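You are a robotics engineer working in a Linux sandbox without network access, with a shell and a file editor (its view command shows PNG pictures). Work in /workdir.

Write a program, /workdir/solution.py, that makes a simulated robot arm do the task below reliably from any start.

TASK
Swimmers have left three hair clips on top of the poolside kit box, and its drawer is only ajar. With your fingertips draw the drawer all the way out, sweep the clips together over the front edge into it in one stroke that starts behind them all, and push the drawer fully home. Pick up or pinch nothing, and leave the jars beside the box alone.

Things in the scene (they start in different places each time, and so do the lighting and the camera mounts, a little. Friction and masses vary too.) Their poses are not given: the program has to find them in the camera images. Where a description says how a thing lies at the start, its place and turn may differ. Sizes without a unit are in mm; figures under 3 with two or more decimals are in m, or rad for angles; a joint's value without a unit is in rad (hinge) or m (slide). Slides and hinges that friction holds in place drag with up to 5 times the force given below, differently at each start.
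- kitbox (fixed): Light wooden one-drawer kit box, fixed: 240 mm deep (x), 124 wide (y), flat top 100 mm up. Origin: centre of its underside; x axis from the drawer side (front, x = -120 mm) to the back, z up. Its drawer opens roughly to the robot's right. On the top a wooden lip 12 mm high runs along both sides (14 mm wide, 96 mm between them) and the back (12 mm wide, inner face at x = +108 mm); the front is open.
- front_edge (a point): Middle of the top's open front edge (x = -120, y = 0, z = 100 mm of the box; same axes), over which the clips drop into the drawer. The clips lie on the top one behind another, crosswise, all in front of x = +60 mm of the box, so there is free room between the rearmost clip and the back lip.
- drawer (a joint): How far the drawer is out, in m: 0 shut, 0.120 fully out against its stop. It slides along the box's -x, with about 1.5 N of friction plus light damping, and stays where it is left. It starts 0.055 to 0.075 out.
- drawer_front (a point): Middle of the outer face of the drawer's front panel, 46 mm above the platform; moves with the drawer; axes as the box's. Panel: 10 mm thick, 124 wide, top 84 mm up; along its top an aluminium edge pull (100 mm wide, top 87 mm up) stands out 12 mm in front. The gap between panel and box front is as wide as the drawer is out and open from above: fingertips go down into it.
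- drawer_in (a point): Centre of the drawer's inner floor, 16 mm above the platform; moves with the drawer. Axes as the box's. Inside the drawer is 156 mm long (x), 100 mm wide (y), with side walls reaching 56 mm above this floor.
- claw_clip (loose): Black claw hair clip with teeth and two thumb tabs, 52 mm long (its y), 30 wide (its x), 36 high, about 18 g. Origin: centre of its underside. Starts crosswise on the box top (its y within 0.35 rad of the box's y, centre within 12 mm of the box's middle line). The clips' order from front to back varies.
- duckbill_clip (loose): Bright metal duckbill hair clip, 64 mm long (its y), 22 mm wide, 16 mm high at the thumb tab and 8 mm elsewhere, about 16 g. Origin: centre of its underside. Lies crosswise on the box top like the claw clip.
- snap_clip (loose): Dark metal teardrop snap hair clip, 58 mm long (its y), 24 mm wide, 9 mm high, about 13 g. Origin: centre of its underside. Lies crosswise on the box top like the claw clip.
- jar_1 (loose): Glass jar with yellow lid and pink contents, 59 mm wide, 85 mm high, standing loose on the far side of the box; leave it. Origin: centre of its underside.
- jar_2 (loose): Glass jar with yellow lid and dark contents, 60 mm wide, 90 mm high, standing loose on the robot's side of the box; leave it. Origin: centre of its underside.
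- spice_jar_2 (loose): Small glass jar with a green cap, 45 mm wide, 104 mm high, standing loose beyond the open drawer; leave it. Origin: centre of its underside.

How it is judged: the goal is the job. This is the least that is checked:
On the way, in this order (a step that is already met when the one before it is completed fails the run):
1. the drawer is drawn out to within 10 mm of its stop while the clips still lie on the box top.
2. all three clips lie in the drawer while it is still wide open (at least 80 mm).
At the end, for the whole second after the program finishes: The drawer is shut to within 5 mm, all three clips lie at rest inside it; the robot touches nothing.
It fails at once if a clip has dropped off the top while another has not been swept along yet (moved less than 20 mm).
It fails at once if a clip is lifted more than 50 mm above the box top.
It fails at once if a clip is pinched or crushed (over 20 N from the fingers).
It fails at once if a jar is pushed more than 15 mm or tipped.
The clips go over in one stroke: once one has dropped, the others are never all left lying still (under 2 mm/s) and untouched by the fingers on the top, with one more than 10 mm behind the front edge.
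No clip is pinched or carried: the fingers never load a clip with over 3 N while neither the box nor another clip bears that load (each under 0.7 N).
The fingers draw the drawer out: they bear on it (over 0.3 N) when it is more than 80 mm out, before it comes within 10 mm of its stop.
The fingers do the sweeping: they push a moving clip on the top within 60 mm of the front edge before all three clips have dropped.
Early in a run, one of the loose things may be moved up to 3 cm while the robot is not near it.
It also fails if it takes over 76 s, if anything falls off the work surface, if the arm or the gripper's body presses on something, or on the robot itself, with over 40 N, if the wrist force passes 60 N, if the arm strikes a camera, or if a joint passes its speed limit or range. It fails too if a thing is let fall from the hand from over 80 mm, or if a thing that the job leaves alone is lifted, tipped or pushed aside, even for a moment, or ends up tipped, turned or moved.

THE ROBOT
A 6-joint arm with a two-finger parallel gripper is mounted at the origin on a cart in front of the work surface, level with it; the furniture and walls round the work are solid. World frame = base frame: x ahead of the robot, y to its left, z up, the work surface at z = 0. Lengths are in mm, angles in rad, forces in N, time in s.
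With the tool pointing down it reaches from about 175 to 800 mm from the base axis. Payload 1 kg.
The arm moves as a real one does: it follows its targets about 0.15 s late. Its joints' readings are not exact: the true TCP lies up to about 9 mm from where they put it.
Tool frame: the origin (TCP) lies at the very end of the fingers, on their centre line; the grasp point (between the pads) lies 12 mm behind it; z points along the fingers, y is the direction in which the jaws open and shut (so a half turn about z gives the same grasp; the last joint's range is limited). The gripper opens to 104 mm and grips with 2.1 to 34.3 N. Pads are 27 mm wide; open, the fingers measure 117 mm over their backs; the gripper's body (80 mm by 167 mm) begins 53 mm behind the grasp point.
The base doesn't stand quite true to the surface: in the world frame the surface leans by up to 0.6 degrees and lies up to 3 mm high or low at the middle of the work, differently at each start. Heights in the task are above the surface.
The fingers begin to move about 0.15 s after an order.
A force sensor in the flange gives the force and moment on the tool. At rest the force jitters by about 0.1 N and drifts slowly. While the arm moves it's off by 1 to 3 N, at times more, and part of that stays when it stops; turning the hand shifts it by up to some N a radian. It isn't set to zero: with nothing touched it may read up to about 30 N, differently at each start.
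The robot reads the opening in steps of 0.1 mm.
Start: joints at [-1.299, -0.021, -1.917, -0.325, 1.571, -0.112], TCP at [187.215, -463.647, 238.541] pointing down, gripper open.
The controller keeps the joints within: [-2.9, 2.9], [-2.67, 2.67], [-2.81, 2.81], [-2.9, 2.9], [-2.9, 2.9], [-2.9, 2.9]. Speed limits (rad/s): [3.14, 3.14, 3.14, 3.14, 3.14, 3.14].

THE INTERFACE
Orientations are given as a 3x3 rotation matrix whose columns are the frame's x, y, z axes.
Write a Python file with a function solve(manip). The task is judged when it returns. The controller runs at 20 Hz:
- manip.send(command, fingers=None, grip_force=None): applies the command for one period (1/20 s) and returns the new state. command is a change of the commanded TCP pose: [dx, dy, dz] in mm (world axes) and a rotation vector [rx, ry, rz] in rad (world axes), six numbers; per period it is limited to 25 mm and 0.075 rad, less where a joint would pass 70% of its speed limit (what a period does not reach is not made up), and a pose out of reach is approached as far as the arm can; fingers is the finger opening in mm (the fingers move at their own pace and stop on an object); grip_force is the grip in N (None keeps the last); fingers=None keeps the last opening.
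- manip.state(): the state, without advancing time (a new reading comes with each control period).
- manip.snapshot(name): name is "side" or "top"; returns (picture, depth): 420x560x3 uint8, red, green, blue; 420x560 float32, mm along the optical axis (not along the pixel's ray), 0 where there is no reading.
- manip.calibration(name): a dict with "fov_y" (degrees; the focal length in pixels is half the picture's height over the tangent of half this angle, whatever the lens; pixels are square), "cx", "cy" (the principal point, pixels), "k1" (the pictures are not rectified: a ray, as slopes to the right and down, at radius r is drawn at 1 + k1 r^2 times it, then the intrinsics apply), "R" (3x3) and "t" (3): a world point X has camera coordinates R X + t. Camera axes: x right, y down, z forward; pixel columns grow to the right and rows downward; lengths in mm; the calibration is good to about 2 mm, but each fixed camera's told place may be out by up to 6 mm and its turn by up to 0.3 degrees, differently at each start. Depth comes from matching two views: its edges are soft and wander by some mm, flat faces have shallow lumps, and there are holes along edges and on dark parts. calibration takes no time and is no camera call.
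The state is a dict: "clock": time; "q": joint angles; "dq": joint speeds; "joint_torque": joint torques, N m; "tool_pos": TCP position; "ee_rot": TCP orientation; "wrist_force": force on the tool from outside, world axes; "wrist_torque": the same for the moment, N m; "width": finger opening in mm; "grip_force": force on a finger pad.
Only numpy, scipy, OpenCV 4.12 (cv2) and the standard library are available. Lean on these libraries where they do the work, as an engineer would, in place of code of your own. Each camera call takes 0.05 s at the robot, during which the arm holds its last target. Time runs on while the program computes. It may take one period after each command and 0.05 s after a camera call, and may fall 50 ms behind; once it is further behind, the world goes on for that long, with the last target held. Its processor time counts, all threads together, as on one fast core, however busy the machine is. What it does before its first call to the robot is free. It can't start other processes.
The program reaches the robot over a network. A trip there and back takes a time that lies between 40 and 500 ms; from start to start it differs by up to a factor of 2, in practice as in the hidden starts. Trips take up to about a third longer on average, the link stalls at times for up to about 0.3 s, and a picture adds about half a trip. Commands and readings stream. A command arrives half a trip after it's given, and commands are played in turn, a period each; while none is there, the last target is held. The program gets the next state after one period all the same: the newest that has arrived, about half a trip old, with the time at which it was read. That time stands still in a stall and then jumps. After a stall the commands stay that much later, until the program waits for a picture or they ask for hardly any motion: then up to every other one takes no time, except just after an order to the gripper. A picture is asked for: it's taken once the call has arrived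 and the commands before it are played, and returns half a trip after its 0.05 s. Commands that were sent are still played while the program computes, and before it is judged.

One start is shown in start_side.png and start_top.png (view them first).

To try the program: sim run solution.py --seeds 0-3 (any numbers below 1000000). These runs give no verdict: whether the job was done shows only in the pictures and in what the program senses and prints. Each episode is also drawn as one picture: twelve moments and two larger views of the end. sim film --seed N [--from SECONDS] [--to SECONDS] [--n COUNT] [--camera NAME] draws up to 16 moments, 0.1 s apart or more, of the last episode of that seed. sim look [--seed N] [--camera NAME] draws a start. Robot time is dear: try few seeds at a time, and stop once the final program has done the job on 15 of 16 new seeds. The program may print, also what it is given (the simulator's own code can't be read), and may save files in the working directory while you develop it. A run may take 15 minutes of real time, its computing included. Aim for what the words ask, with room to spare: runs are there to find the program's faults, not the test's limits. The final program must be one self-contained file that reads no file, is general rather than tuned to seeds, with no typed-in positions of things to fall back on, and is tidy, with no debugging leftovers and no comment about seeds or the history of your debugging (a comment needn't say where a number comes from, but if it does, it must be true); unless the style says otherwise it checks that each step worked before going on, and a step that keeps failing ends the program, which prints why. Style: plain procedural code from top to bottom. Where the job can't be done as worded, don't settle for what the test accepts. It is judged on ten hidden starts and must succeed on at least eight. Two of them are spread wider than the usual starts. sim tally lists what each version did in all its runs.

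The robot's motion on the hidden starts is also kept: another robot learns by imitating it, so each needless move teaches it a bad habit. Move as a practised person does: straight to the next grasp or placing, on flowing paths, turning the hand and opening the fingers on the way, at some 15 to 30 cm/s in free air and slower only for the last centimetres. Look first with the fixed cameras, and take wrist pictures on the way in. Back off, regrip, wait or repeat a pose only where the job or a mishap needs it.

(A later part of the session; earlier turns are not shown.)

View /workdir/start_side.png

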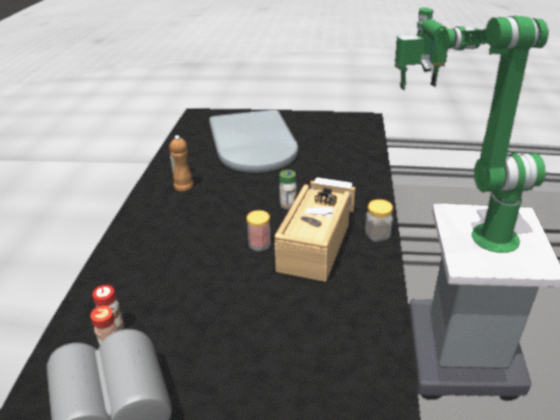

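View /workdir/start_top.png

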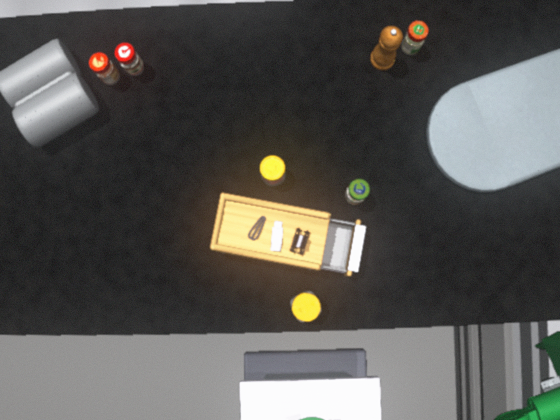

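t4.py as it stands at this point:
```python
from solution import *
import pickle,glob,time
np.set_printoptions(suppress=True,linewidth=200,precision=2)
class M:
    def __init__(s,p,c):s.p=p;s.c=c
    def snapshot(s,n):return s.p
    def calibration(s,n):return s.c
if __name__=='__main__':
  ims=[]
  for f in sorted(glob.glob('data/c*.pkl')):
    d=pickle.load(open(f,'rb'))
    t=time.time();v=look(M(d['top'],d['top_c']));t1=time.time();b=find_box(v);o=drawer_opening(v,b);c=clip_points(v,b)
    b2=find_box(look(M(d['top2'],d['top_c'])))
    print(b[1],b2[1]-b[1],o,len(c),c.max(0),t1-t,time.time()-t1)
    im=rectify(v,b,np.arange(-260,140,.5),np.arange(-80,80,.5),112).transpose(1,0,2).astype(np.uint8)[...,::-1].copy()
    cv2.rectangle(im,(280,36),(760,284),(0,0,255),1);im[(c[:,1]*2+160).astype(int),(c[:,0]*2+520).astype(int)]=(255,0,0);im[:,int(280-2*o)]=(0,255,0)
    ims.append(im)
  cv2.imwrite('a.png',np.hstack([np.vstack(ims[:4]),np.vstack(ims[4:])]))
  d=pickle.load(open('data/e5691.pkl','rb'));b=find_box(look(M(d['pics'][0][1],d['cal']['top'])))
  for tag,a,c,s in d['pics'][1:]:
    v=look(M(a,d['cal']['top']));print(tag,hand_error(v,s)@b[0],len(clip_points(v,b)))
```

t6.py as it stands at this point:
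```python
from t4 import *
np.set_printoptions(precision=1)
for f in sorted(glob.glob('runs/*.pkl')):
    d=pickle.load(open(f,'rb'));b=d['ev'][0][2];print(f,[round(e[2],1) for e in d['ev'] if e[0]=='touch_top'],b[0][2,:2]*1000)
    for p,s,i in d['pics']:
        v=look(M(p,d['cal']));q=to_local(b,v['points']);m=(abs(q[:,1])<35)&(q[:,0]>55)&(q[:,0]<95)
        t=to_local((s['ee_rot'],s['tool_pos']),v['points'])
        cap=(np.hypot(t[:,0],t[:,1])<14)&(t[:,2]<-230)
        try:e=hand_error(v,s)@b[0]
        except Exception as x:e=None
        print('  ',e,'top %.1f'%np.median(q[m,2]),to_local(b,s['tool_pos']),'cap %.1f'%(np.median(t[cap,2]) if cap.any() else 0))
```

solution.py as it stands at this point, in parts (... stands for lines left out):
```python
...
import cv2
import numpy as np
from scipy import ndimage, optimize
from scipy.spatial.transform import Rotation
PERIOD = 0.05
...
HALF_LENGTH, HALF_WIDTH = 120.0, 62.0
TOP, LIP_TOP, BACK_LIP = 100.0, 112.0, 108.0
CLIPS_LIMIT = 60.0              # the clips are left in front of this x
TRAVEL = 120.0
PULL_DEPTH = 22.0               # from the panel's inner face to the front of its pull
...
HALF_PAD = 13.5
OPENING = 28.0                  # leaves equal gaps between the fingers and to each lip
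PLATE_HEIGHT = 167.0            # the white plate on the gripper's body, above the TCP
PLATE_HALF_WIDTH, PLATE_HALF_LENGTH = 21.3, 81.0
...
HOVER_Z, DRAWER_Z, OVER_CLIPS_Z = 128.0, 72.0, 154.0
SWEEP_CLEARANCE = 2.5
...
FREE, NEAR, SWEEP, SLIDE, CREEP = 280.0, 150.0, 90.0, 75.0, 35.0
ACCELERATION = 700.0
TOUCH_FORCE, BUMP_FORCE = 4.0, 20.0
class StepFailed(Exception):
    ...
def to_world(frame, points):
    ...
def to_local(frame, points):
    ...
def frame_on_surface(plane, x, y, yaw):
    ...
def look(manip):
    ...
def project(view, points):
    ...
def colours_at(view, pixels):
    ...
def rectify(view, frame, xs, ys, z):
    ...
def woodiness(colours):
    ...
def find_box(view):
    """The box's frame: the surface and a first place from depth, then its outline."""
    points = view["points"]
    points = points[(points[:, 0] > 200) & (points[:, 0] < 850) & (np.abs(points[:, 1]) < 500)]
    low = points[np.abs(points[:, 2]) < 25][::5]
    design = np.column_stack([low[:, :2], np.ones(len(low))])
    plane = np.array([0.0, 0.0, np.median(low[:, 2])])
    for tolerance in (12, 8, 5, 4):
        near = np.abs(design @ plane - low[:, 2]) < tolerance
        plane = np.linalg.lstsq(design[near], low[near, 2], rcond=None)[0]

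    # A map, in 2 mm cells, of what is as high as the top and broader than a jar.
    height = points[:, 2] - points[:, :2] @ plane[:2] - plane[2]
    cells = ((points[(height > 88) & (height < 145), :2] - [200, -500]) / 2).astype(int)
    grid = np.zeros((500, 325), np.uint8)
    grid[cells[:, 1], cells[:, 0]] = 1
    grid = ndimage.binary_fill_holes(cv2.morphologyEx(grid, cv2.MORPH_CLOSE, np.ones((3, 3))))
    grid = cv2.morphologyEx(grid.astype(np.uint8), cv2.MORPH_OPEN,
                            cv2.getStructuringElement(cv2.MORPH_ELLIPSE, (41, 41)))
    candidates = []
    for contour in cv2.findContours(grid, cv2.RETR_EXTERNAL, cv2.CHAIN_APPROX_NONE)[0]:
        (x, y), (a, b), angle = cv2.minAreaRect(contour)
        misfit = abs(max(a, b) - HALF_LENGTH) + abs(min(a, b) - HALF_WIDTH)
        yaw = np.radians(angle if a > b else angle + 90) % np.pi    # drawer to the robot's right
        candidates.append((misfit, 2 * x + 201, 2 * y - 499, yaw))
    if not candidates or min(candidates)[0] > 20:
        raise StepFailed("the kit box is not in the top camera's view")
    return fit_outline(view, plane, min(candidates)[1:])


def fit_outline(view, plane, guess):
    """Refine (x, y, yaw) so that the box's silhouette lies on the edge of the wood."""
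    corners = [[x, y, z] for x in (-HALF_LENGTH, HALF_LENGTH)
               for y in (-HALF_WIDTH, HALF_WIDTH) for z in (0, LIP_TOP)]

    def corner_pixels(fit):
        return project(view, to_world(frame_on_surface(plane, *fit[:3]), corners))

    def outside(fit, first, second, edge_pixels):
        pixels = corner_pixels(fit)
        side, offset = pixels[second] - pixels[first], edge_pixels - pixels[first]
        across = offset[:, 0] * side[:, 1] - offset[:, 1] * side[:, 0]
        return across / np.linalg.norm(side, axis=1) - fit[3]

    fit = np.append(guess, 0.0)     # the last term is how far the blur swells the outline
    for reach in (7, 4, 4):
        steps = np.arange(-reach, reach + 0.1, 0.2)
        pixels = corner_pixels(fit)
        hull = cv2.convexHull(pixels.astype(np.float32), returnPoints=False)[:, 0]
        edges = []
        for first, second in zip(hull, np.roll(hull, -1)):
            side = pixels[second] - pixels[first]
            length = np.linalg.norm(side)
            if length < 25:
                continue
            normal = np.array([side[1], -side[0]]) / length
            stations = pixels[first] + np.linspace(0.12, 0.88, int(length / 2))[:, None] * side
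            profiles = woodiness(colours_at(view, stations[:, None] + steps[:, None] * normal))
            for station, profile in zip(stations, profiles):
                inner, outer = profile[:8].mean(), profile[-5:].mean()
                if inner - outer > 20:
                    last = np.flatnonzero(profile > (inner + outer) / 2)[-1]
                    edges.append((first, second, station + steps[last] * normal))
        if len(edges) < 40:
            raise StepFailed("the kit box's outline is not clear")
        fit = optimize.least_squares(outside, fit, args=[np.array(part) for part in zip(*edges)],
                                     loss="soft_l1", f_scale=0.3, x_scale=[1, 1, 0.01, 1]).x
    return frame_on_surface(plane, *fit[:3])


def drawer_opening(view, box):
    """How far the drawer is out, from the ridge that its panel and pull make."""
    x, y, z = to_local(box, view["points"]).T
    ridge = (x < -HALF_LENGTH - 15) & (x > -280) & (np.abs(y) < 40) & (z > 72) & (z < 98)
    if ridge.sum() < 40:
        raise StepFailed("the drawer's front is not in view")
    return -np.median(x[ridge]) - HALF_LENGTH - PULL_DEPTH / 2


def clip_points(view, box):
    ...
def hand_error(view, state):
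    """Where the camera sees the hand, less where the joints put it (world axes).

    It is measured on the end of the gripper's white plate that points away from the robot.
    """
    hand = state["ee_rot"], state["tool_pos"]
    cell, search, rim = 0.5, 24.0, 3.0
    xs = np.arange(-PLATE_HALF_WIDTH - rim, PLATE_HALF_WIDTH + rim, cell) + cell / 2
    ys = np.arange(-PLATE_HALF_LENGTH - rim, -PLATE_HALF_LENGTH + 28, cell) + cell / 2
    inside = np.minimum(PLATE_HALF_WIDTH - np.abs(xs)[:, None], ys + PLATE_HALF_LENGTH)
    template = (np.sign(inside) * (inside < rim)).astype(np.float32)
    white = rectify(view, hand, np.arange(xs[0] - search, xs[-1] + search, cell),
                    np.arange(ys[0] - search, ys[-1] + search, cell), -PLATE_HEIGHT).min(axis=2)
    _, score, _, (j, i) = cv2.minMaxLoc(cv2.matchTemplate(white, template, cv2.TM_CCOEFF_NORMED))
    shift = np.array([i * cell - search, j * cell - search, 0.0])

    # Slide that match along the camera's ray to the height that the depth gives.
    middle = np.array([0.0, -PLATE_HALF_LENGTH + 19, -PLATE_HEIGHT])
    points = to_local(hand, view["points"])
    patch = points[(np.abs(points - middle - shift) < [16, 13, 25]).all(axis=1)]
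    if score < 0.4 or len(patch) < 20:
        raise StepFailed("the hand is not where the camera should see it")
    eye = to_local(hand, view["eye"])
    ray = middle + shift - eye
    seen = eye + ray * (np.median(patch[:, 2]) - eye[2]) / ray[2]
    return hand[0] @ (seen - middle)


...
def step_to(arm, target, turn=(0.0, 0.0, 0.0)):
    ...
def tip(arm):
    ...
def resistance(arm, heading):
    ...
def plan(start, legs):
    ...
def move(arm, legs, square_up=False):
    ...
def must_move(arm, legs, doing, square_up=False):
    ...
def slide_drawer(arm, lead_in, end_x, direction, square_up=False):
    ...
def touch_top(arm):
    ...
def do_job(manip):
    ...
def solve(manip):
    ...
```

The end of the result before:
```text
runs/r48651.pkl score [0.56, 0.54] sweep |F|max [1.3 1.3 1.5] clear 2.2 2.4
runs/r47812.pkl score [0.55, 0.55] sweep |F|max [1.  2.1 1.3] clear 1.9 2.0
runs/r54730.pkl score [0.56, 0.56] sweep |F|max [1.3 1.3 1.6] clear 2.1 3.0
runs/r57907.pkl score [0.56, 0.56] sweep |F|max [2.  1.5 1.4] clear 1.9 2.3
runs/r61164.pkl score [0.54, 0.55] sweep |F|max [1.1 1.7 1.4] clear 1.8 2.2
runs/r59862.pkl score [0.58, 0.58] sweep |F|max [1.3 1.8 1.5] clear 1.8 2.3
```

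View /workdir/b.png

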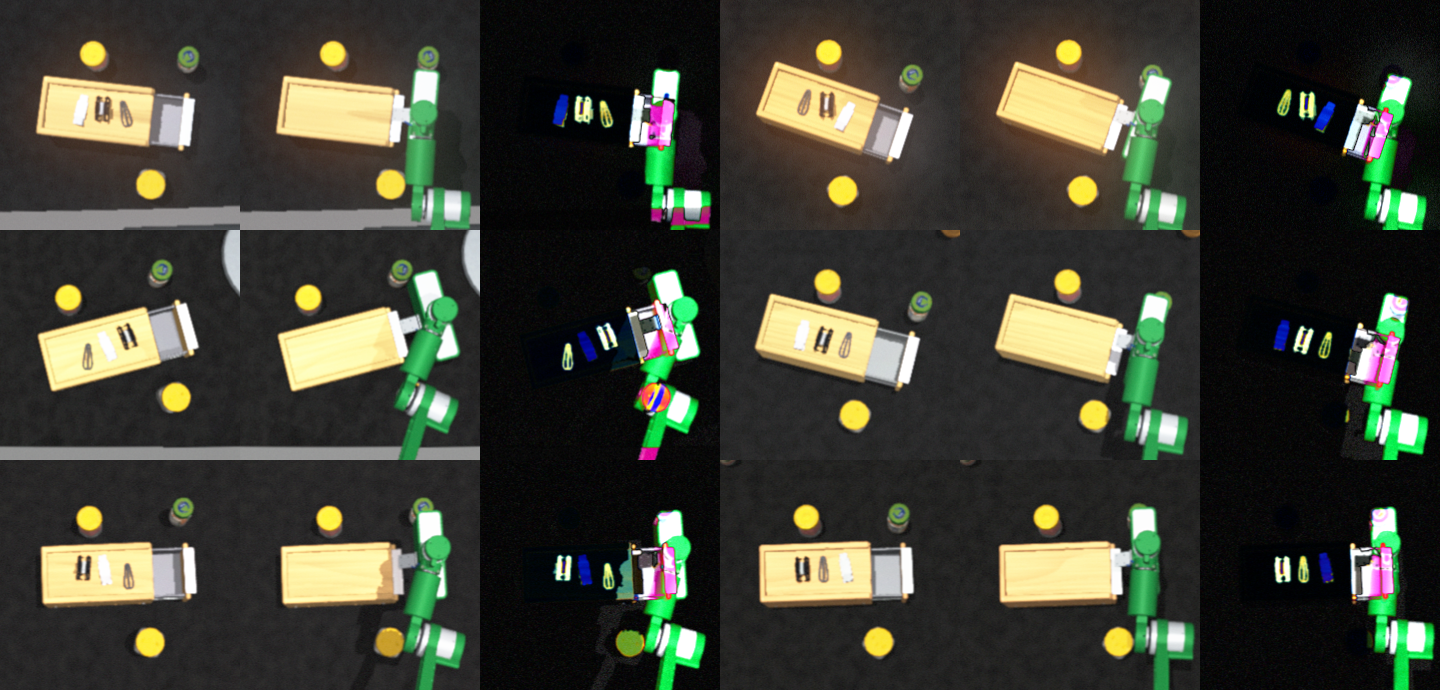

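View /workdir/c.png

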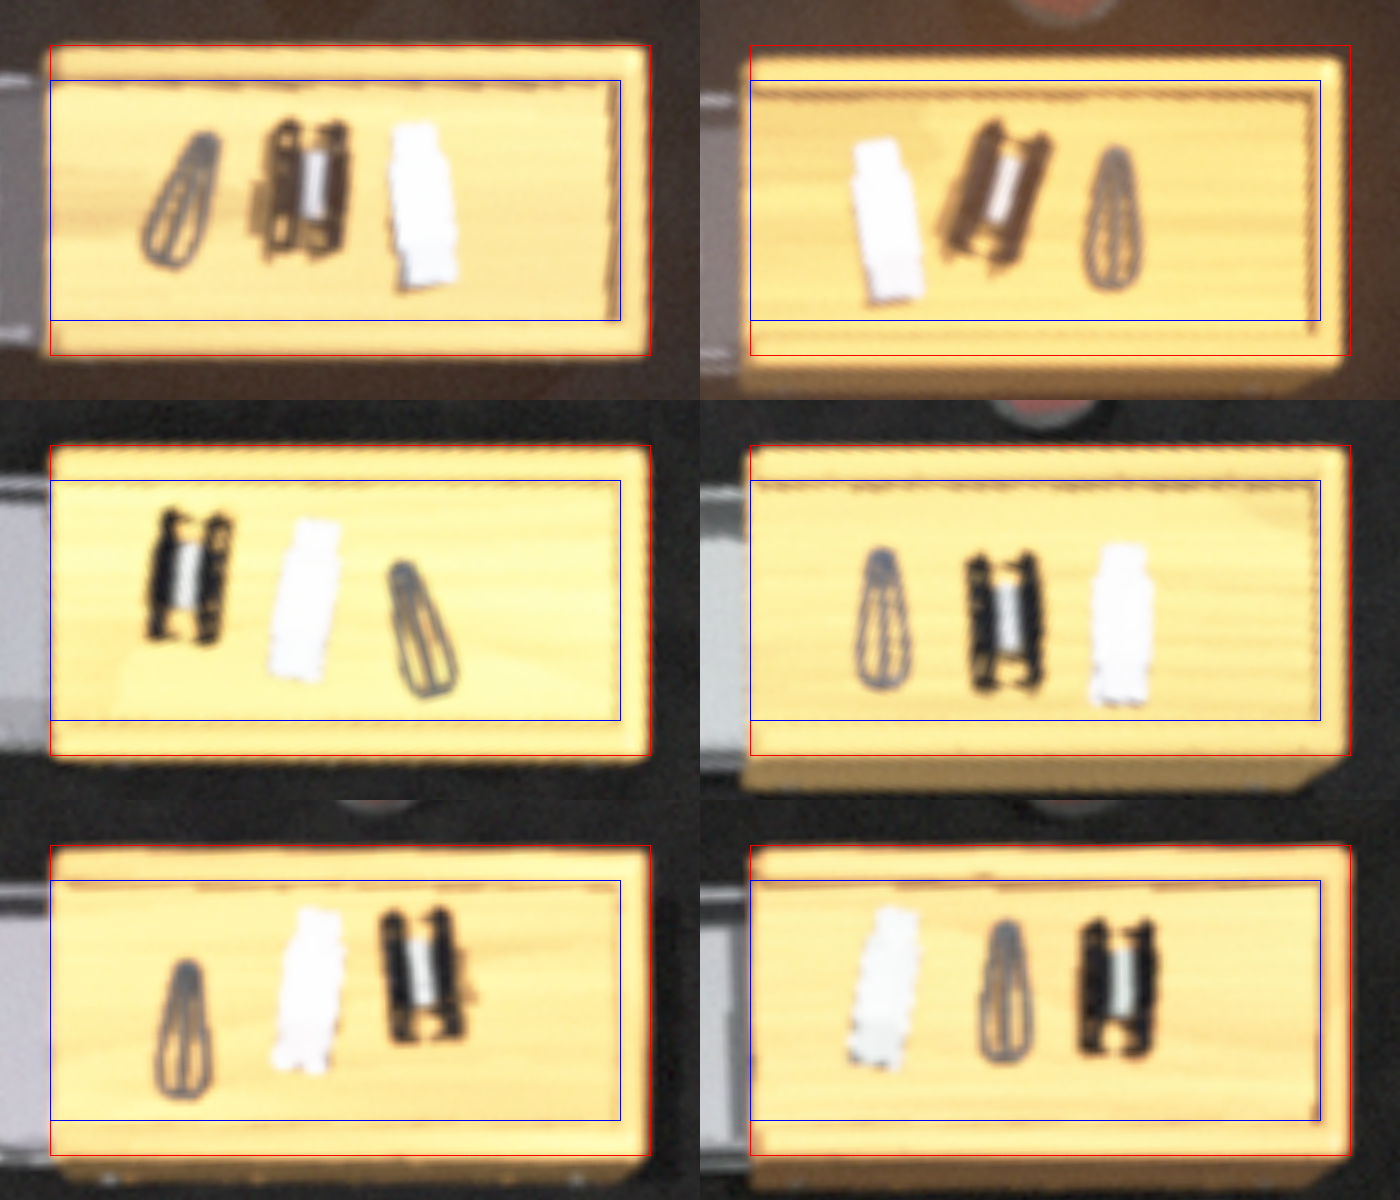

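```bash
cd /workdir; python3 - <<'E'
s=open('solution.py').read()
a=s.index("def fit_outline");b=s.index("def drawer_opening")
s=s[:a]+'''def fit_outline(view, plane, pose):
    """Refine the box's (x, y, yaw) on the ends of its top and the side away from the camera.

    The other side is left out: its wooden face shows below it and blurs the edge.
    """
    far = -np.sign(to_local(frame_on_surface(plane, *pose), view["eye"])[1])
    stations = np.array([(x, far * HALF_WIDTH, LIP_TOP, 0, far, 0) for x in range(-104, 105, 4)]
                        + [(HALF_LENGTH, y, LIP_TOP, 1, 0, 0) for y in range(-48, 49, 4)]
                        + [(-HALF_LENGTH, y, TOP, -1, 0, 0) for y in range(-40, 41, 4)])
    places, normals = stations[:, :3], stations[:, 3:]
    # How each station moves outward with a shift, a turn and a swelling by the blur.
    design = np.column_stack([normals[:, :2], np.cross(places, normals)[:, 2], np.ones(len(places))])
    for reach in (16, 8):
        box = frame_on_surface(plane, *pose)
        steps = np.arange(-reach, reach, 0.5)
        probes = to_world(box, places[:, None] + steps[:, None] * normals[:, None])
        profiles = woodiness(colours_at(view, project(view, probes)))
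        slopes = ndimage.gaussian_filter1d(profiles, 3, axis=1, order=1, mode="nearest")
        edges = steps[slopes.argmin(axis=1)]
        fit = optimize.least_squares(lambda change: design @ change - edges, np.zeros(4),
                                     loss="soft_l1", f_scale=0.5, x_scale=[1, 1, 0.01, 1])
        pose = pose + np.append(box[0][:2, :2] @ fit.x[:2], fit.x[2])
    if np.median(np.abs(fit.fun)) > 2:
        raise StepFailed("the kit box's outline is not clear")
    return frame_on_surface(plane, *pose)


'''+s[b:]
s=s.replace("fit_outline(view, plane, min(candidates)[1:])","fit_outline(view, plane, np.array(min(candidates)[1:]))").replace("score < 0.4","score < 0.3")
open('solution.py','w').write(s)
E
cat > t7.py <<'E'
from t4 import *
ls=optimize.least_squares;R=[]
def spy(*a,**k):r=ls(*a,**k);R.append(r);return r
optimize.least_squares=spy
fits=[]
for f in sorted(glob.glob('runs/*.pkl')):
    d=pickle.load(open(f,'rb'));b0=d['ev'][0][2];v=look(M(d['pics'][0][0],d['cal']));b=find_box(v)
    miss=[]
    print(f,to_local(b0,b[1]),'%.4f'%(b0[0].T@b[0])[1,0],R[-2].x,R[-1].x[3].round(2),np.median(abs(R[-1].fun)).round(2),[len(clip_points(look(M(d['pics'][k][0],d['cal'])),b)) for k in(2,3)])
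    im=rectify(v,b,np.arange(-140,140,.6),np.arange(-80,80,.6),112).transpose(1,0,2).astype(np.uint8)[...,::-1].copy();cv2.rectangle(im,(33,30),(433,237),(0,0,255),1);cv2.rectangle(im,(33,53),(413,213),(255,0,0),1);fits.append(im)
fits+=[fits[0]*0]*(16-len(fits))
cv2.imwrite('c.png',np.vstack([np.hstack(fits[i:i+4]) for i in range(0,16,4)]))
E
python3 t7.py
```

View /workdir/c.png

```text
runs/r44246.pkl [-0.43  0.68 -0.  ] -0.0003 [-1.56 -1.15  0.01  1.08] 1.03 0.07 [3898, 0]
runs/r45541.pkl [-0.34  0.   -0.  ] 0.0017 [-0.01  0.6   0.06  1.46] 1.29 0.22 [3921, 0]
runs/r47812.pkl [-0.99  0.81  0.  ] 0.0004 [-1.46 -1.35 -0.    1.1 ] 1.05 0.01 [3803, 0]
runs/r48651.pkl [-1.26  0.22  0.  ] -0.0019 [-2.26 -1.91  0.01  0.63] 0.68 0.23 [4276, 0]
runs/r48821.pkl [-0.35 -0.    0.  ] -0.0012 [-2.   -1.28  0.01  0.34] 0.39 0.16 [3854, 0]
runs/r49850.pkl [-0.4   1.37 -0.  ] 0.0008 [-0.18 -0.01 -0.01  1.35] 1.38 0.23 [3944, 0]
runs/r50784.pkl [-0.98  1.9  -0.  ] -0.0007 [ 0.28  0.26 -0.01  0.52] 0.58 0.05 [4015, 0]
runs/r51710.pkl [-1.81  0.34 -0.  ] 0.0006 [-3.17  0.41  0.02  1.  ] 0.99 0.0 [3991, 0]
runs/r53754.pkl [-0.96  1.04 -0.  ] 0.0011 [ 2.49  0.84 -0.01  0.69] 0.64 0.22 [3850, 0]
runs/r54540.pkl [ 0.22  3.64 -0.  ] -0.0023 [-0.13 -0.35 -0.01  0.86] 0.83 0.19 [3889, 0]
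runs/r54730.pkl [-0.63  1.01  0.  ] 0.0019 [-1.44 -1.93  0.    0.47] 0.51 0.05 [3850, 0]
runs/r57546.pkl [-0.1   0.98  0.  ] -0.0002 [-2.1  -0.81  0.    0.69] 0.73 0.21 [4046, 0]
runs/r57907.pkl [-3.17  4.69 -0.  ] 0.0008 [-3.76  0.63 -0.01  0.48] 0.51 0.0 [3954, 0]
runs/r59862.pkl [-0.17  0.56 -0.  ] -0.0006 [-2.09 -0.98 -0.01  0.71] 0.7 0.17 [3672, 0]
runs/r61164.pkl [-1.15 -0.07  0.  ] 0.0007 [-1.42  0.25  0.04  0.34] 0.21 0.16 [3990, 0]
```

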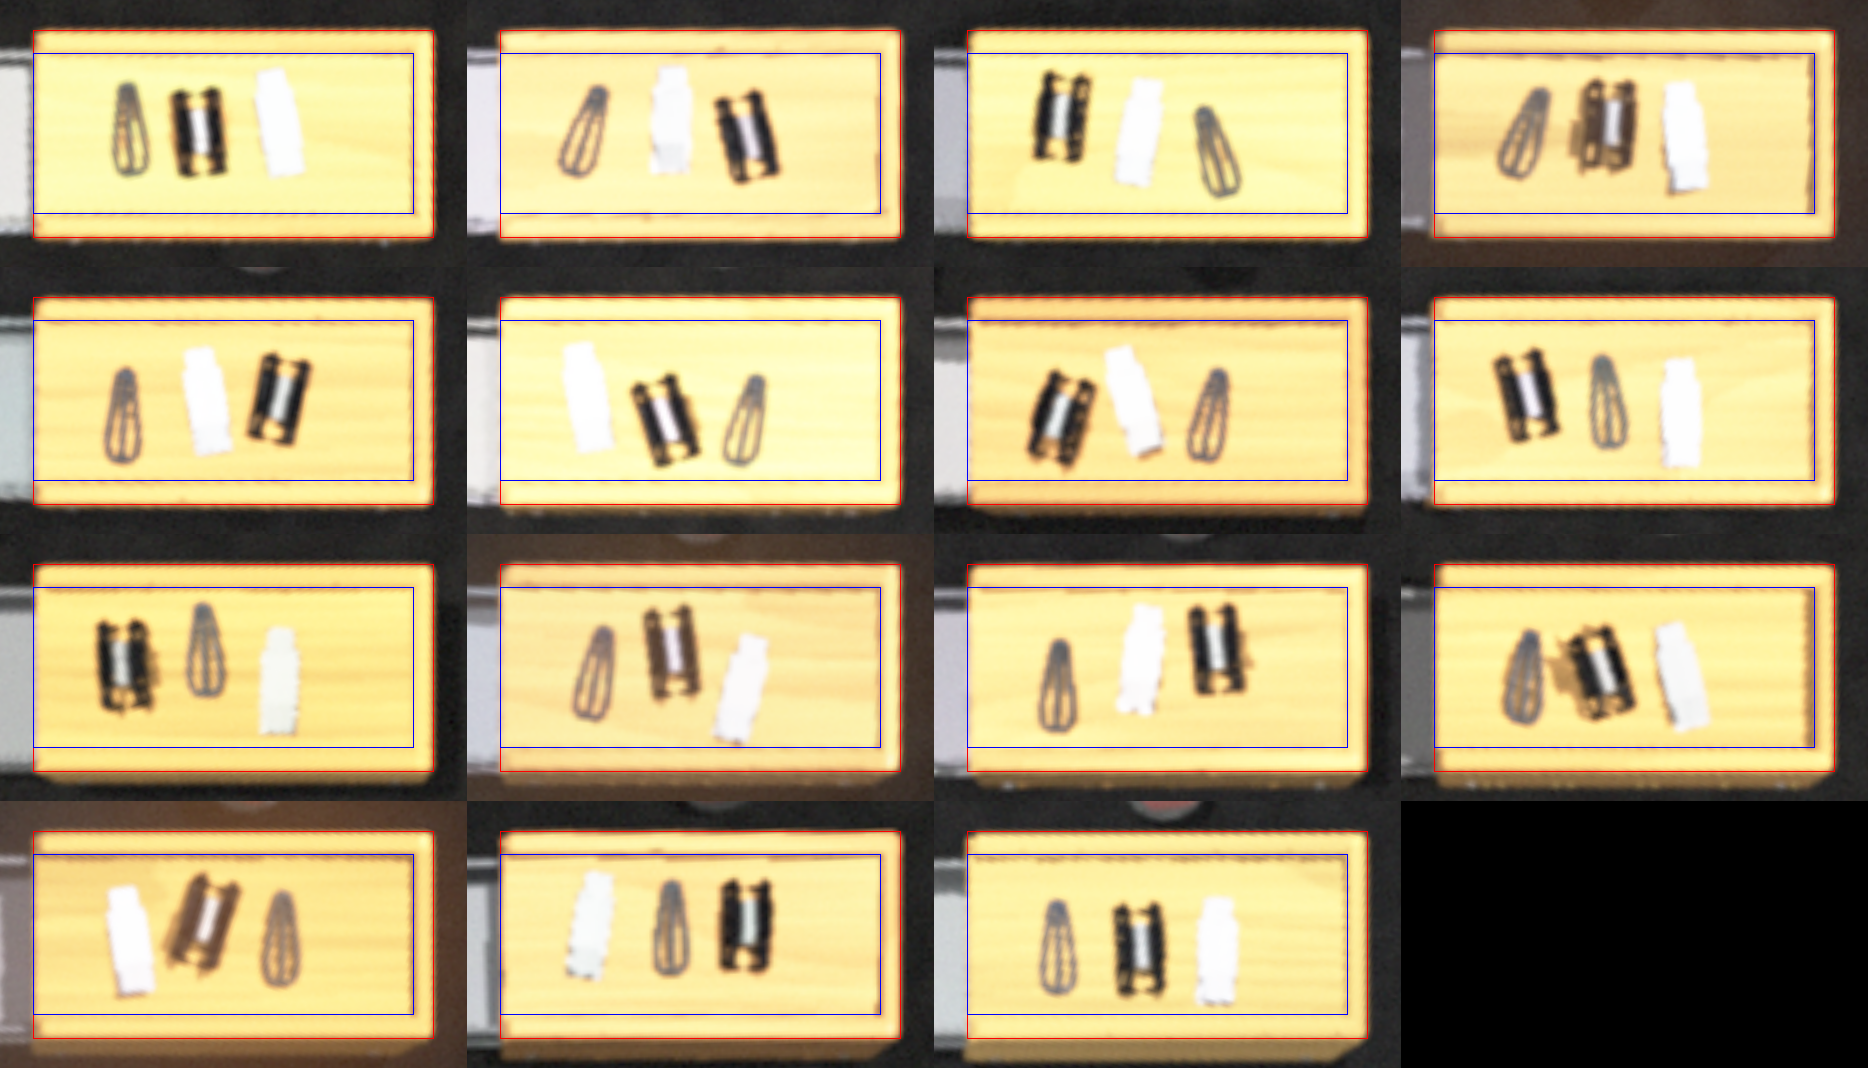

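```bash
cd /workdir; sed -n '175,400p' solution.py; awk 'length>100' solution.py; sim run solution.py --seeds 2000-2007
```

```text

def hand_error(view, state):
    """Where the camera sees the hand, less where the joints put it (world axes).

    It is measured on the end of the gripper's white plate that points away from the robot.
    """
    hand = state["ee_rot"], state["tool_pos"]
    cell, search, rim = 0.5, 24.0, 3.0
    xs = np.arange(-PLATE_HALF_WIDTH - rim, PLATE_HALF_WIDTH + rim, cell) + cell / 2
    ys = np.arange(-PLATE_HALF_LENGTH - rim, -PLATE_HALF_LENGTH + 28, cell) + cell / 2
    inside = np.minimum(PLATE_HALF_WIDTH - np.abs(xs)[:, None], ys + PLATE_HALF_LENGTH)
    template = (np.sign(inside) * (inside < rim)).astype(np.float32)
    white = rectify(view, hand, np.arange(xs[0] - search, xs[-1] + search, cell),
                    np.arange(ys[0] - search, ys[-1] + search, cell), -PLATE_HEIGHT).min(axis=2)
    _, score, _, (j, i) = cv2.minMaxLoc(cv2.matchTemplate(white, template, cv2.TM_CCOEFF_NORMED))
    shift = np.array([i * cell - search, j * cell - search, 0.0])

    # Slide that match along the camera's ray to the height that the depth gives.
    middle = np.array([0.0, -PLATE_HALF_LENGTH + 19, -PLATE_HEIGHT])
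    points = to_local(hand, view["points"])
    patch = points[(np.abs(points - middle - shift) < [16, 13, 25]).all(axis=1)]
    if score < 0.3 or len(patch) < 20:
        raise StepFailed("the hand is not where the camera should see it")
    eye = to_local(hand, view["eye"])
    ray = middle + shift - eye
    seen = eye + ray * (np.median(patch[:, 2]) - eye[2]) / ray[2]
    return hand[0] @ (seen - middle)


# ------------------------------------------------------------------ motion
# The arm is a dict: "manip", the commanded TCP "target", the "box" frame as the joints see it,
# and "free_force", what the wrist reads with nothing touched.

def step_to(arm, target, turn=(0.0, 0.0, 0.0)):
    state = arm["manip"].send([*(target - arm["target"]), *turn], fingers=OPENING)
    arm["target"] = target
    return state


def tip(arm):
    return to_local(arm["box"], arm["manip"].state()["tool_pos"])


def resistance(arm, heading):
    """The force that opposes a motion along heading (world axes)."""
    force = arm["free_force"] - arm["manip"].state()["wrist_force"]
    return force @ heading / np.linalg.norm(heading)


def plan(start, legs):
    """One point per period along legs (end, speed, corner radius), from rest to rest."""
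    corners = np.array([start] + [leg[0] for leg in legs], float)
    lengths = np.linalg.norm(np.diff(corners, axis=0), axis=1)
    points, limits = [corners[0]], [0.0]
    for k, (_, speed, radius) in enumerate(legs):
        corner, curve = corners[k + 1], []
        entry = corner
        if k + 1 < len(legs):
            entry = corner + (corners[k] - corner) * min(radius / lengths[k], 0.5)
            leave = corner + (corners[k + 2] - corner) * min(radius / lengths[k + 1], 0.5)
            u = np.linspace(0, 1, 16)[1:, None]
            curve = (1 - u) ** 2 * entry + 2 * u * (1 - u) * corner + u ** 2 * leave
        count = int(np.linalg.norm(entry - points[-1]) / 0.5)
        stretch = [*np.linspace(points[-1], entry, count + 1)[1:], *curve]
        points += stretch
        limits += [speed] * len(stretch)
    points, speed = np.array(points), np.array(limits)
    gaps = np.linalg.norm(np.diff(points, axis=0), axis=1)
    headings = np.diff(points, axis=0) / gaps[:, None]
    curvature = np.linalg.norm(np.diff(headings, axis=0), axis=1) / gaps[1:]
    speed[1:-1] = np.minimum(speed[1:-1], np.sqrt(ACCELERATION / (curvature + 1e-9)))
    speed[-1] = 0.0
    along = np.append(0.0, np.cumsum(gaps))
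    gain = 2 * ACCELERATION * along
    rising = np.minimum.accumulate(speed ** 2 - gain) + gain
    falling = np.minimum.accumulate((speed ** 2 + gain)[::-1])[::-1] - gain
    speed = np.sqrt(np.maximum(np.minimum(rising, falling), 0.0))
    times = np.append(0.0, np.cumsum(2 * gaps / (speed[1:] + speed[:-1])))
    ticks = np.linspace(0, times[-1], int(np.ceil(times[-1] / PERIOD)) + 1)[1:]
    return np.column_stack([np.interp(ticks, times, axis) for axis in points.T])


def move(arm, legs, square_up=False):
    """Follow the legs (box frame), squaring the hand up to the box on the way if asked.

    Returns False, with the pressure taken off, if the hand bumps into something.
    """
    path = to_world(arm["box"], plan(to_local(arm["box"], arm["target"]), legs))
    turn = np.zeros(3)
    if square_up:
        square = arm["box"][0] @ np.diag([-1.0, 1.0, -1.0])
        turn = Rotation.from_matrix(square @ arm["manip"].state()["ee_rot"].T).as_rotvec()
    shares = np.diff(0.5 - 0.5 * np.cos(np.linspace(0, np.pi, len(path) + 1)))
    for point, share in zip(path, shares):
        heading = point - arm["target"]
        state = step_to(arm, point, share * turn)
        if resistance(arm, heading) > BUMP_FORCE:
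            for back in np.linspace(point, state["tool_pos"], 5)[1:]:
                step_to(arm, back)
            return False
    return True


def must_move(arm, legs, doing, square_up=False):
    if not move(arm, legs, square_up):
        raise StepFailed(f"the hand bumped into something while {doing}")


def slide_drawer(arm, lead_in, end_x, direction, square_up=False):
    """Follow the lead-in legs, then slide the drawer until the fingers feel its stop at end_x.

    Returns whether they did.
    """
    if not move(arm, lead_in + [((end_x - 6 * direction, 0, DRAWER_Z), SLIDE, 2),
                                ((end_x + 2 * direction, 0, DRAWER_Z), CREEP, 0)], square_up):
        return False
    heading = direction * arm["box"][0][:, 0]
    drag = [resistance(arm, heading)]   # the readings lag, so this one is from the slide
    for period in range(60):
        remaining = direction * (end_x - tip(arm)[0])
        force = resistance(arm, heading)
        if remaining < 4.5 and force > np.median(drag) + TOUCH_FORCE:
            return True
        if remaining < -8 or force > BUMP_FORCE:
            break
        if remaining > 6:
            drag.append(force)
        caught_up = remaining < 4.5 or period > 12
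        step_to(arm, arm["target"] + 0.5 * caught_up * heading)
    return False


def touch_top(arm):
    """Lower the fingertips until they feel the box top; returns their height there."""
    down = -arm["box"][0][:, 2]
    unloaded = resistance(arm, down)
    for _ in range(100):
        # The target leads the measured tip by little, so a late reading cannot build up force.
        lead = tip(arm)[2] - to_local(arm["box"], arm["target"])[2]
        step_to(arm, arm["target"] + down * np.clip(3.0 - lead, 0.0, 0.6))
        height = tip(arm)[2]
        if resistance(arm, down) > unloaded + TOUCH_FORCE:
            if height > TOP + 9.5:
                raise StepFailed("the fingertips landed on something above the box top")
            return height
        if height < TOP - 10:
            break
    raise StepFailed("the fingertips did not find the box top")


# ----------------------------------------------------------------- the job

def do_job(manip):
    view = look(manip)
    box = find_box(view)
    gap_x = -HALF_LENGTH - drawer_opening(view, box) / 2
    state = manip.state()
    arm = {"manip": manip, "target": state["tool_pos"], "box": box,
           "free_force": state["wrist_force"]}

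    # Come over the gap, and there learn how the joints and the camera disagree.
    must_move(arm, [((gap_x, 0, HOVER_Z + 25), FREE, 40), ((gap_x, 0, HOVER_Z), NEAR, 0)],
              "reaching for the drawer", square_up=True)
    for _ in range(7):
        step_to(arm, arm["target"])
    view = look(manip)
    state = manip.state()
    error = hand_error(view, state)
    arm.update(target=state["tool_pos"], box=(box[0], box[1] - error),
               free_force=state["wrist_force"])

    # Dip into the gap and draw the drawer out to its stop.
    out_x = -HALF_LENGTH - TRAVEL + HALF_PAD
    dip = [((gap_x, 0, tip(arm)[2] - 20), NEAR, 12), ((gap_x, 0, DRAWER_Z), NEAR, 12)]
    if not slide_drawer(arm, dip, out_x, -1, square_up=True):
        raise StepFailed("the drawer did not come out to its stop")

    # Go over the clips and set the fingertips down behind the rearmost one.
    view = look(manip)
    arm["box"] = box[0], box[1] - (error + hand_error(view, manip.state())) / 2
    clips = clip_points(view, box)
    if len(clips) == 0:
        raise StepFailed("no clips are seen on the box top")
    rear_x = clips[:, 0].max()
    if BACK_LIP - rear_x < 2 * HALF_PAD + 2:
        raise StepFailed("there is no room for the fingers behind the clips")
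    rear_span = np.percentile(clips[clips[:, 0] > rear_x - 30, 1], [1, 99])
    start_x = (max(rear_x, CLIPS_LIMIT) + BACK_LIP) / 2
    start_y = np.clip(rear_span.mean(), -20, 20)
    must_move(arm, [((out_x + 10, 0, DRAWER_Z + 2), NEAR, 8),
                    ((-HALF_LENGTH - 45, 0, OVER_CLIPS_Z), FREE, 40),
                    ((start_x, start_y, OVER_CLIPS_Z), FREE, 22),
                    ((start_x, start_y, TOP + 6), NEAR, 0)], "going behind the clips")
    sweep_z = touch_top(arm) + SWEEP_CLEARANCE

    # One stroke: take up the rearmost clip squarely, steer it to the middle line and carry
    # on over the edge, across the drawer and down in front of its pull.
    shut_x = -HALF_LENGTH - PULL_DEPTH - HALF_PAD
    front_x = shut_x - TRAVEL - 12
    must_move(arm, [((start_x, start_y, sweep_z), CREEP, 1.5),
                    ((rear_x, start_y, sweep_z), SWEEP, 10),
                    ((rear_x - 70, 0, sweep_z), SWEEP, 10),
                    ((-HALF_LENGTH - 15, 0, sweep_z), SWEEP, 10),
                    ((front_x, 0, LIP_TOP), FREE, 18),
                    ((front_x, 0, DRAWER_Z), NEAR, 0)], "sweeping the clips")
    if len(clip_points(look(manip), box)):
        raise StepFailed("the stroke left a clip on the box top")

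    # Push the drawer home and take the hand away.
    shut = slide_drawer(arm, [], shut_x, +1)
    x = tip(arm)[0]
    must_move(arm, [((x - 15, 0, DRAWER_Z + 2), NEAR, 10), ((x - 30, 0, HOVER_Z), FREE, 0)],
              "leaving the drawer")
    if not shut:
        raise StepFailed(f"the drawer stuck {shut_x - x:.0f} mm short of home")


def solve(manip):
    try:
        do_job(manip)
        print("done: the clips are in the drawer and it is shut")
    except StepFailed as reason:
        print("stopped:", reason)
    design = np.column_stack([normals[:, :2], np.cross(places, normals)[:, 2], np.ones(len(places))])
seed 2000: ran (17.62 s, 0.06 s of it while the program computed)
  peaks (forces smoothed over 0.04 s; joint_speed as a share of its limit): {'wrist_N': 21.17, 'joint_speed': 0.29}
  printed:
    done: the clips are in the drawer and it is shut
seed 2001: ran (21.15 s, 0.06 s of it while the program computed)
  peaks (forces smoothed over 0.04 s; joint_speed as a share of its limit): {'wrist_N': 20.89, 'joint_speed': 0.25}
  printed:
    done: the clips are in the drawer and it is shut
seed 2002: ran (20.22 s, 0.07 s of it while the program computed)
  peaks (forces smoothed over 0.04 s; joint_speed as a share of its limit): {'wrist_N': 17.38, 'joint_speed': 0.31}
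  printed:
    done: the clips are in the drawer and it is shut
seed 2003: ran (20.97 s, 0.12 s of it while the program computed)
  peaks (forces smoothed over 0.04 s; joint_speed as a share of its limit): {'wrist_N': 22.55, 'joint_speed': 0.29}
  printed:
    done: the clips are in the drawer and it is shut
seed 2004: ran (19.31 s)
  peaks (forces smoothed over 0.04 s; joint_speed as a share of its limit): {'wrist_N': 17.82, 'joint_speed': 0.25}
  printed:
    done: the clips are in the drawer and it is shut
seed 2005: ran (17.82 s, 0.05 s of it while the program computed)
  peaks (forces smoothed over 0.04 s; joint_speed as a share of its limit): {'wrist_N': 26.42, 'joint_speed': 0.26}
  printed:
    done: the clips are in the drawer and it is shut
seed 2006: ran (19.4 s, 0.07 s of it while the program computed)
  peaks (forces smoothed over 0.04 s; joint_speed as a share of its limit): {'wrist_N': 17.66, 'joint_speed': 0.26}
  printed:
    done: the clips are in the drawer and it is shut
seed 2007: ran (18.03 s, 0.05 s of it while the program computed)
  peaks (forces smoothed over 0.04 s; joint_speed as a share of its limit): {'wrist_N': 23.35, 'joint_speed': 0.26}
  printed:
    done: the clips are in the drawer and it is shut
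seed 2000 drawn, picture: /workdir/pics/film_33_2000.png
seed 2001 drawn, picture: /workdir/pics/film_33_2001.png
seed 2002 drawn, picture: /workdir/pics/film_33_2002.png
seed 2003 drawn, picture: /workdir/pics/film_33_2003.png
seed 2004 drawn, picture: /workdir/pics/film_33_2004.png
seed 2005 drawn, picture: /workdir/pics/film_33_2005.png
seed 2006 drawn, picture: /workdir/pics/film_33_2006.png
seed 2007 drawn, picture: /workdir/pics/film_33_2007.png
8 run
```

```bash
cd /workdir; sim run solution.py --seeds 2008-2015 | grep -v -e drawn -e printed:
cat > ends.py <<'E'
import cv2,glob,numpy as np
T=[]
for s in range(2000,2016):
    im=cv2.imread(glob.glob('pics/film_*_%d.png'%s)[0]);t=np.hstack([im[780:1060,190:470],im[780:1060,780:1000]]);cv2.putText(t,str(s),(4,18),0,.6,(0,255,255),2);T.append(t)
cv2.imwrite('a.png',np.vstack([np.hstack(T[i:i+4]) for i in range(0,16,4)]))
E
python3 ends.py; sim film --seed 2003 --from 9.5 --to 17 --n 16 --camera top
```

View /workdir/a.png

```text
seed 2008: ran (18.59 s, 0.12 s of it while the program computed)
  peaks (forces smoothed over 0.04 s; joint_speed as a share of its limit): {'wrist_N': 21.04, 'joint_speed': 0.36}
    done: the clips are in the drawer and it is shut
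seed 2009: ran (18.32 s, 0.07 s of it while the program computed)
  peaks (forces smoothed over 0.04 s; joint_speed as a share of its limit): {'wrist_N': 21.79, 'joint_speed': 0.29}
    done: the clips are in the drawer and it is shut
seed 2010: ran (18.87 s, 0.07 s of it while the program computed)
  peaks (forces smoothed over 0.04 s; joint_speed as a share of its limit): {'wrist_N': 17.48, 'joint_speed': 0.31}
    done: the clips are in the drawer and it is shut
seed 2011: ran (19.77 s, 0.06 s of it while the program computed)
  peaks (forces smoothed over 0.04 s; joint_speed as a share of its limit): {'wrist_N': 17.98, 'joint_speed': 0.31}
    done: the clips are in the drawer and it is shut
seed 2012: ran (19.11 s, 0.06 s of it while the program computed)
  peaks (forces smoothed over 0.04 s; joint_speed as a share of its limit): {'wrist_N': 16.27, 'joint_speed': 0.28}
    done: the clips are in the drawer and it is shut
seed 2013: ran (20.37 s, 0.06 s of it while the program computed)
  peaks (forces smoothed over 0.04 s; joint_speed as a share of its limit): {'wrist_N': 20.0, 'joint_speed': 0.23}
    done: the clips are in the drawer and it is shut
seed 2014: ran (19.99 s, 0.06 s of it while the program computed)
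  peaks (forces smoothed over 0.04 s; joint_speed as a share of its limit): {'wrist_N': 18.72, 'joint_speed': 0.27}
    done: the clips are in the drawer and it is shut
seed 2015: ran (20.19 s, 0.06 s of it while the program computed)
  peaks (forces smoothed over 0.04 s; joint_speed as a share of its limit): {'wrist_N': 25.32, 'joint_speed': 0.27}
    done: the clips are in the drawer and it is shut
8 run
picture: /workdir/pics/part_2_2003.png
```

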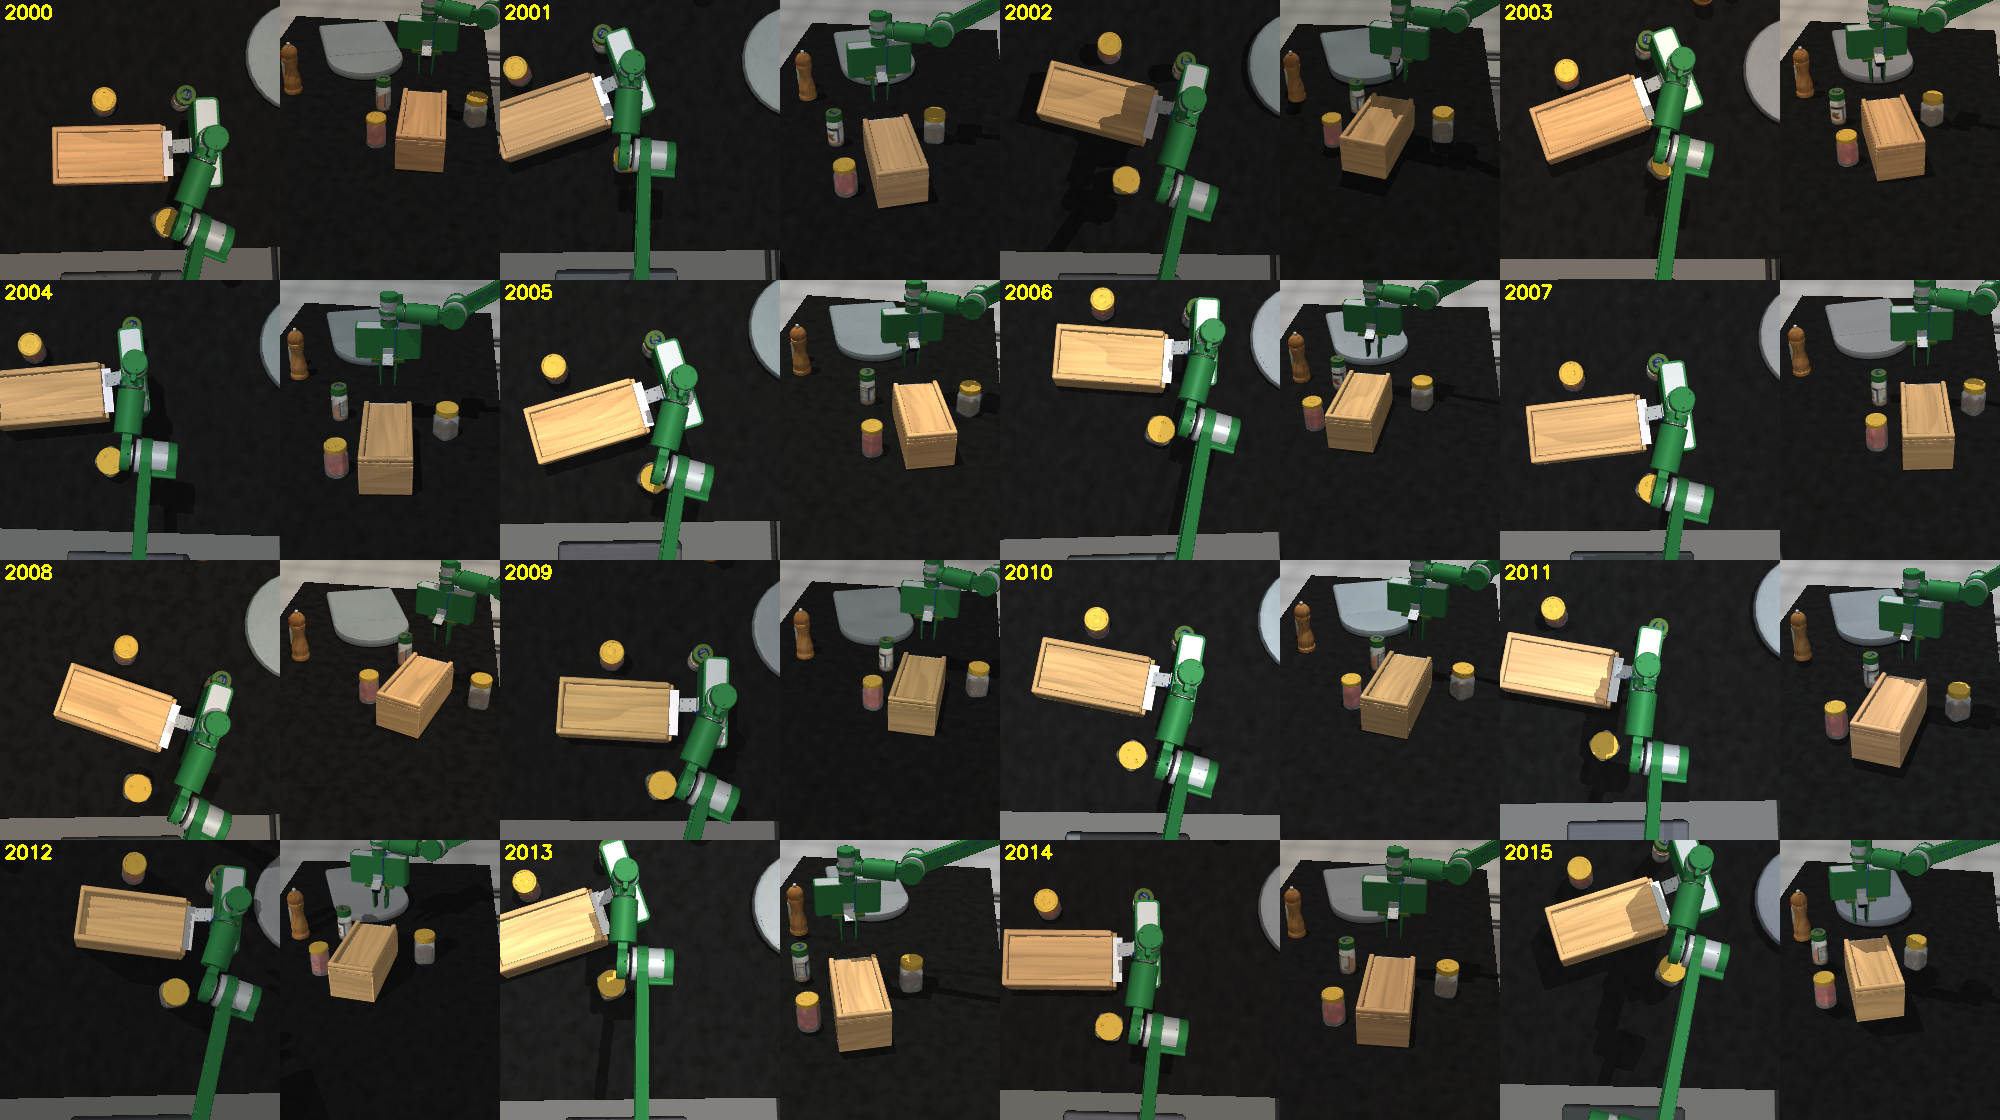

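View /workdir/pics/part_2_2003.png

```bash
cd /workdir; sim tally; mkdir -p dev; mv cap.py v.py per.py ex.py t?.py tr.py chk.py sheet.py ends.py dbg.py tail.txt a.png b.png c.png top.png side.png data runs dev/; rm -rf __pycache__; ls
```

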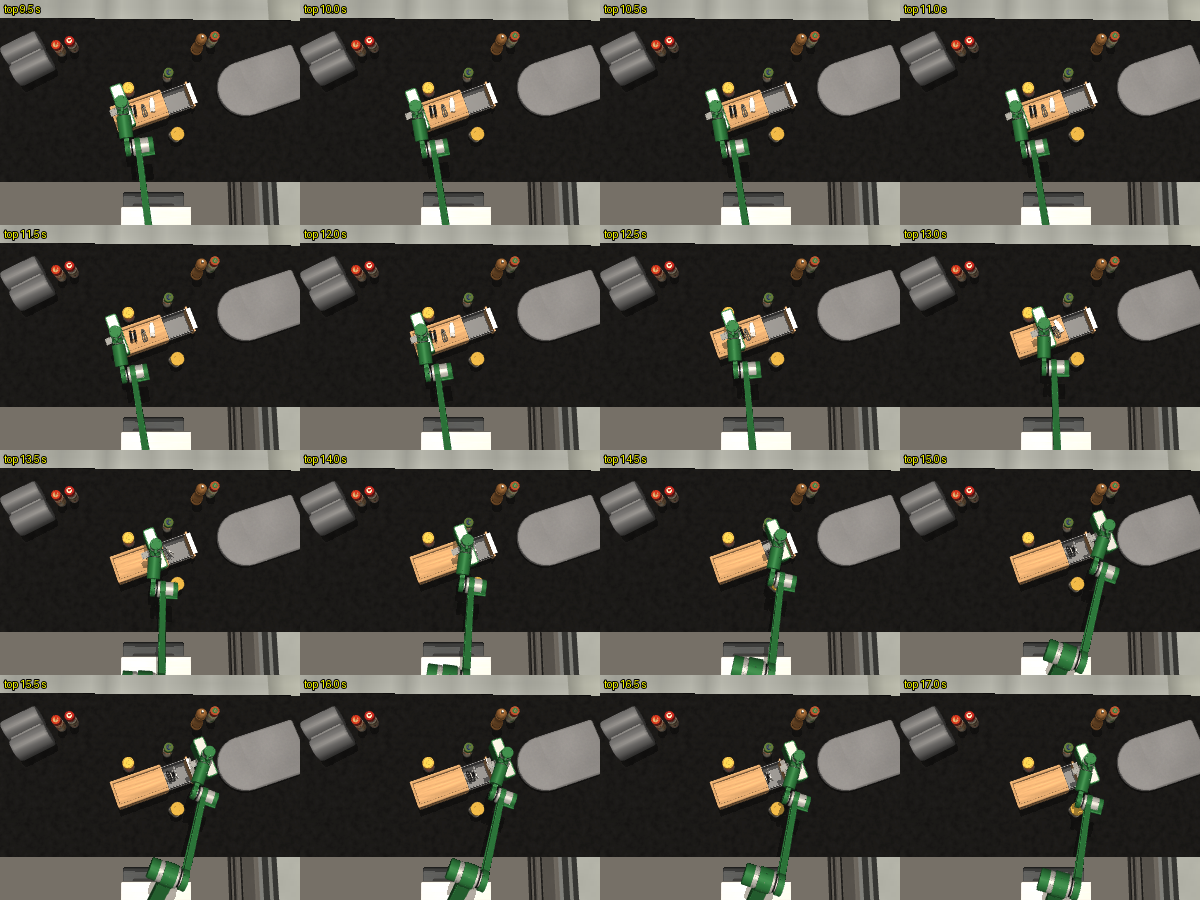

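```text
version 1, cap.py: 8 runs, on seeds 0-7; peak wrist force 0 N, highest fall 0 mm, largest shift of a thing to be left alone 0 mm
version 2, ex.py: 1 runs, on seeds 0; peak wrist force 26 N, highest fall 49 mm, largest shift of a thing to be left alone 0 mm
version 3, dbg.py: 4 runs, on seeds 1-4; peak wrist force 25 N, highest fall 52 mm, largest shift of a thing to be left alone 0 mm
version 4, dbg.py: 6 runs, on seeds 3,5-9; peak wrist force 26 N, highest fall 53 mm, largest shift of a thing to be left alone 0 mm
version 5, dbg.py: 6 runs, on seeds 100-105; peak wrist force 29 N, highest fall 54 mm, largest shift of a thing to be left alone 0 mm
version 6, solution.py as it stands: 16 runs, on seeds 2000-2015; peak wrist force 26 N, highest fall 61 mm, largest shift of a thing to be left alone 0 mm
dev
pics
solution.py
start_side.png
start_top.png
mv: cannot stat 'tr.py': No such file or directory
```

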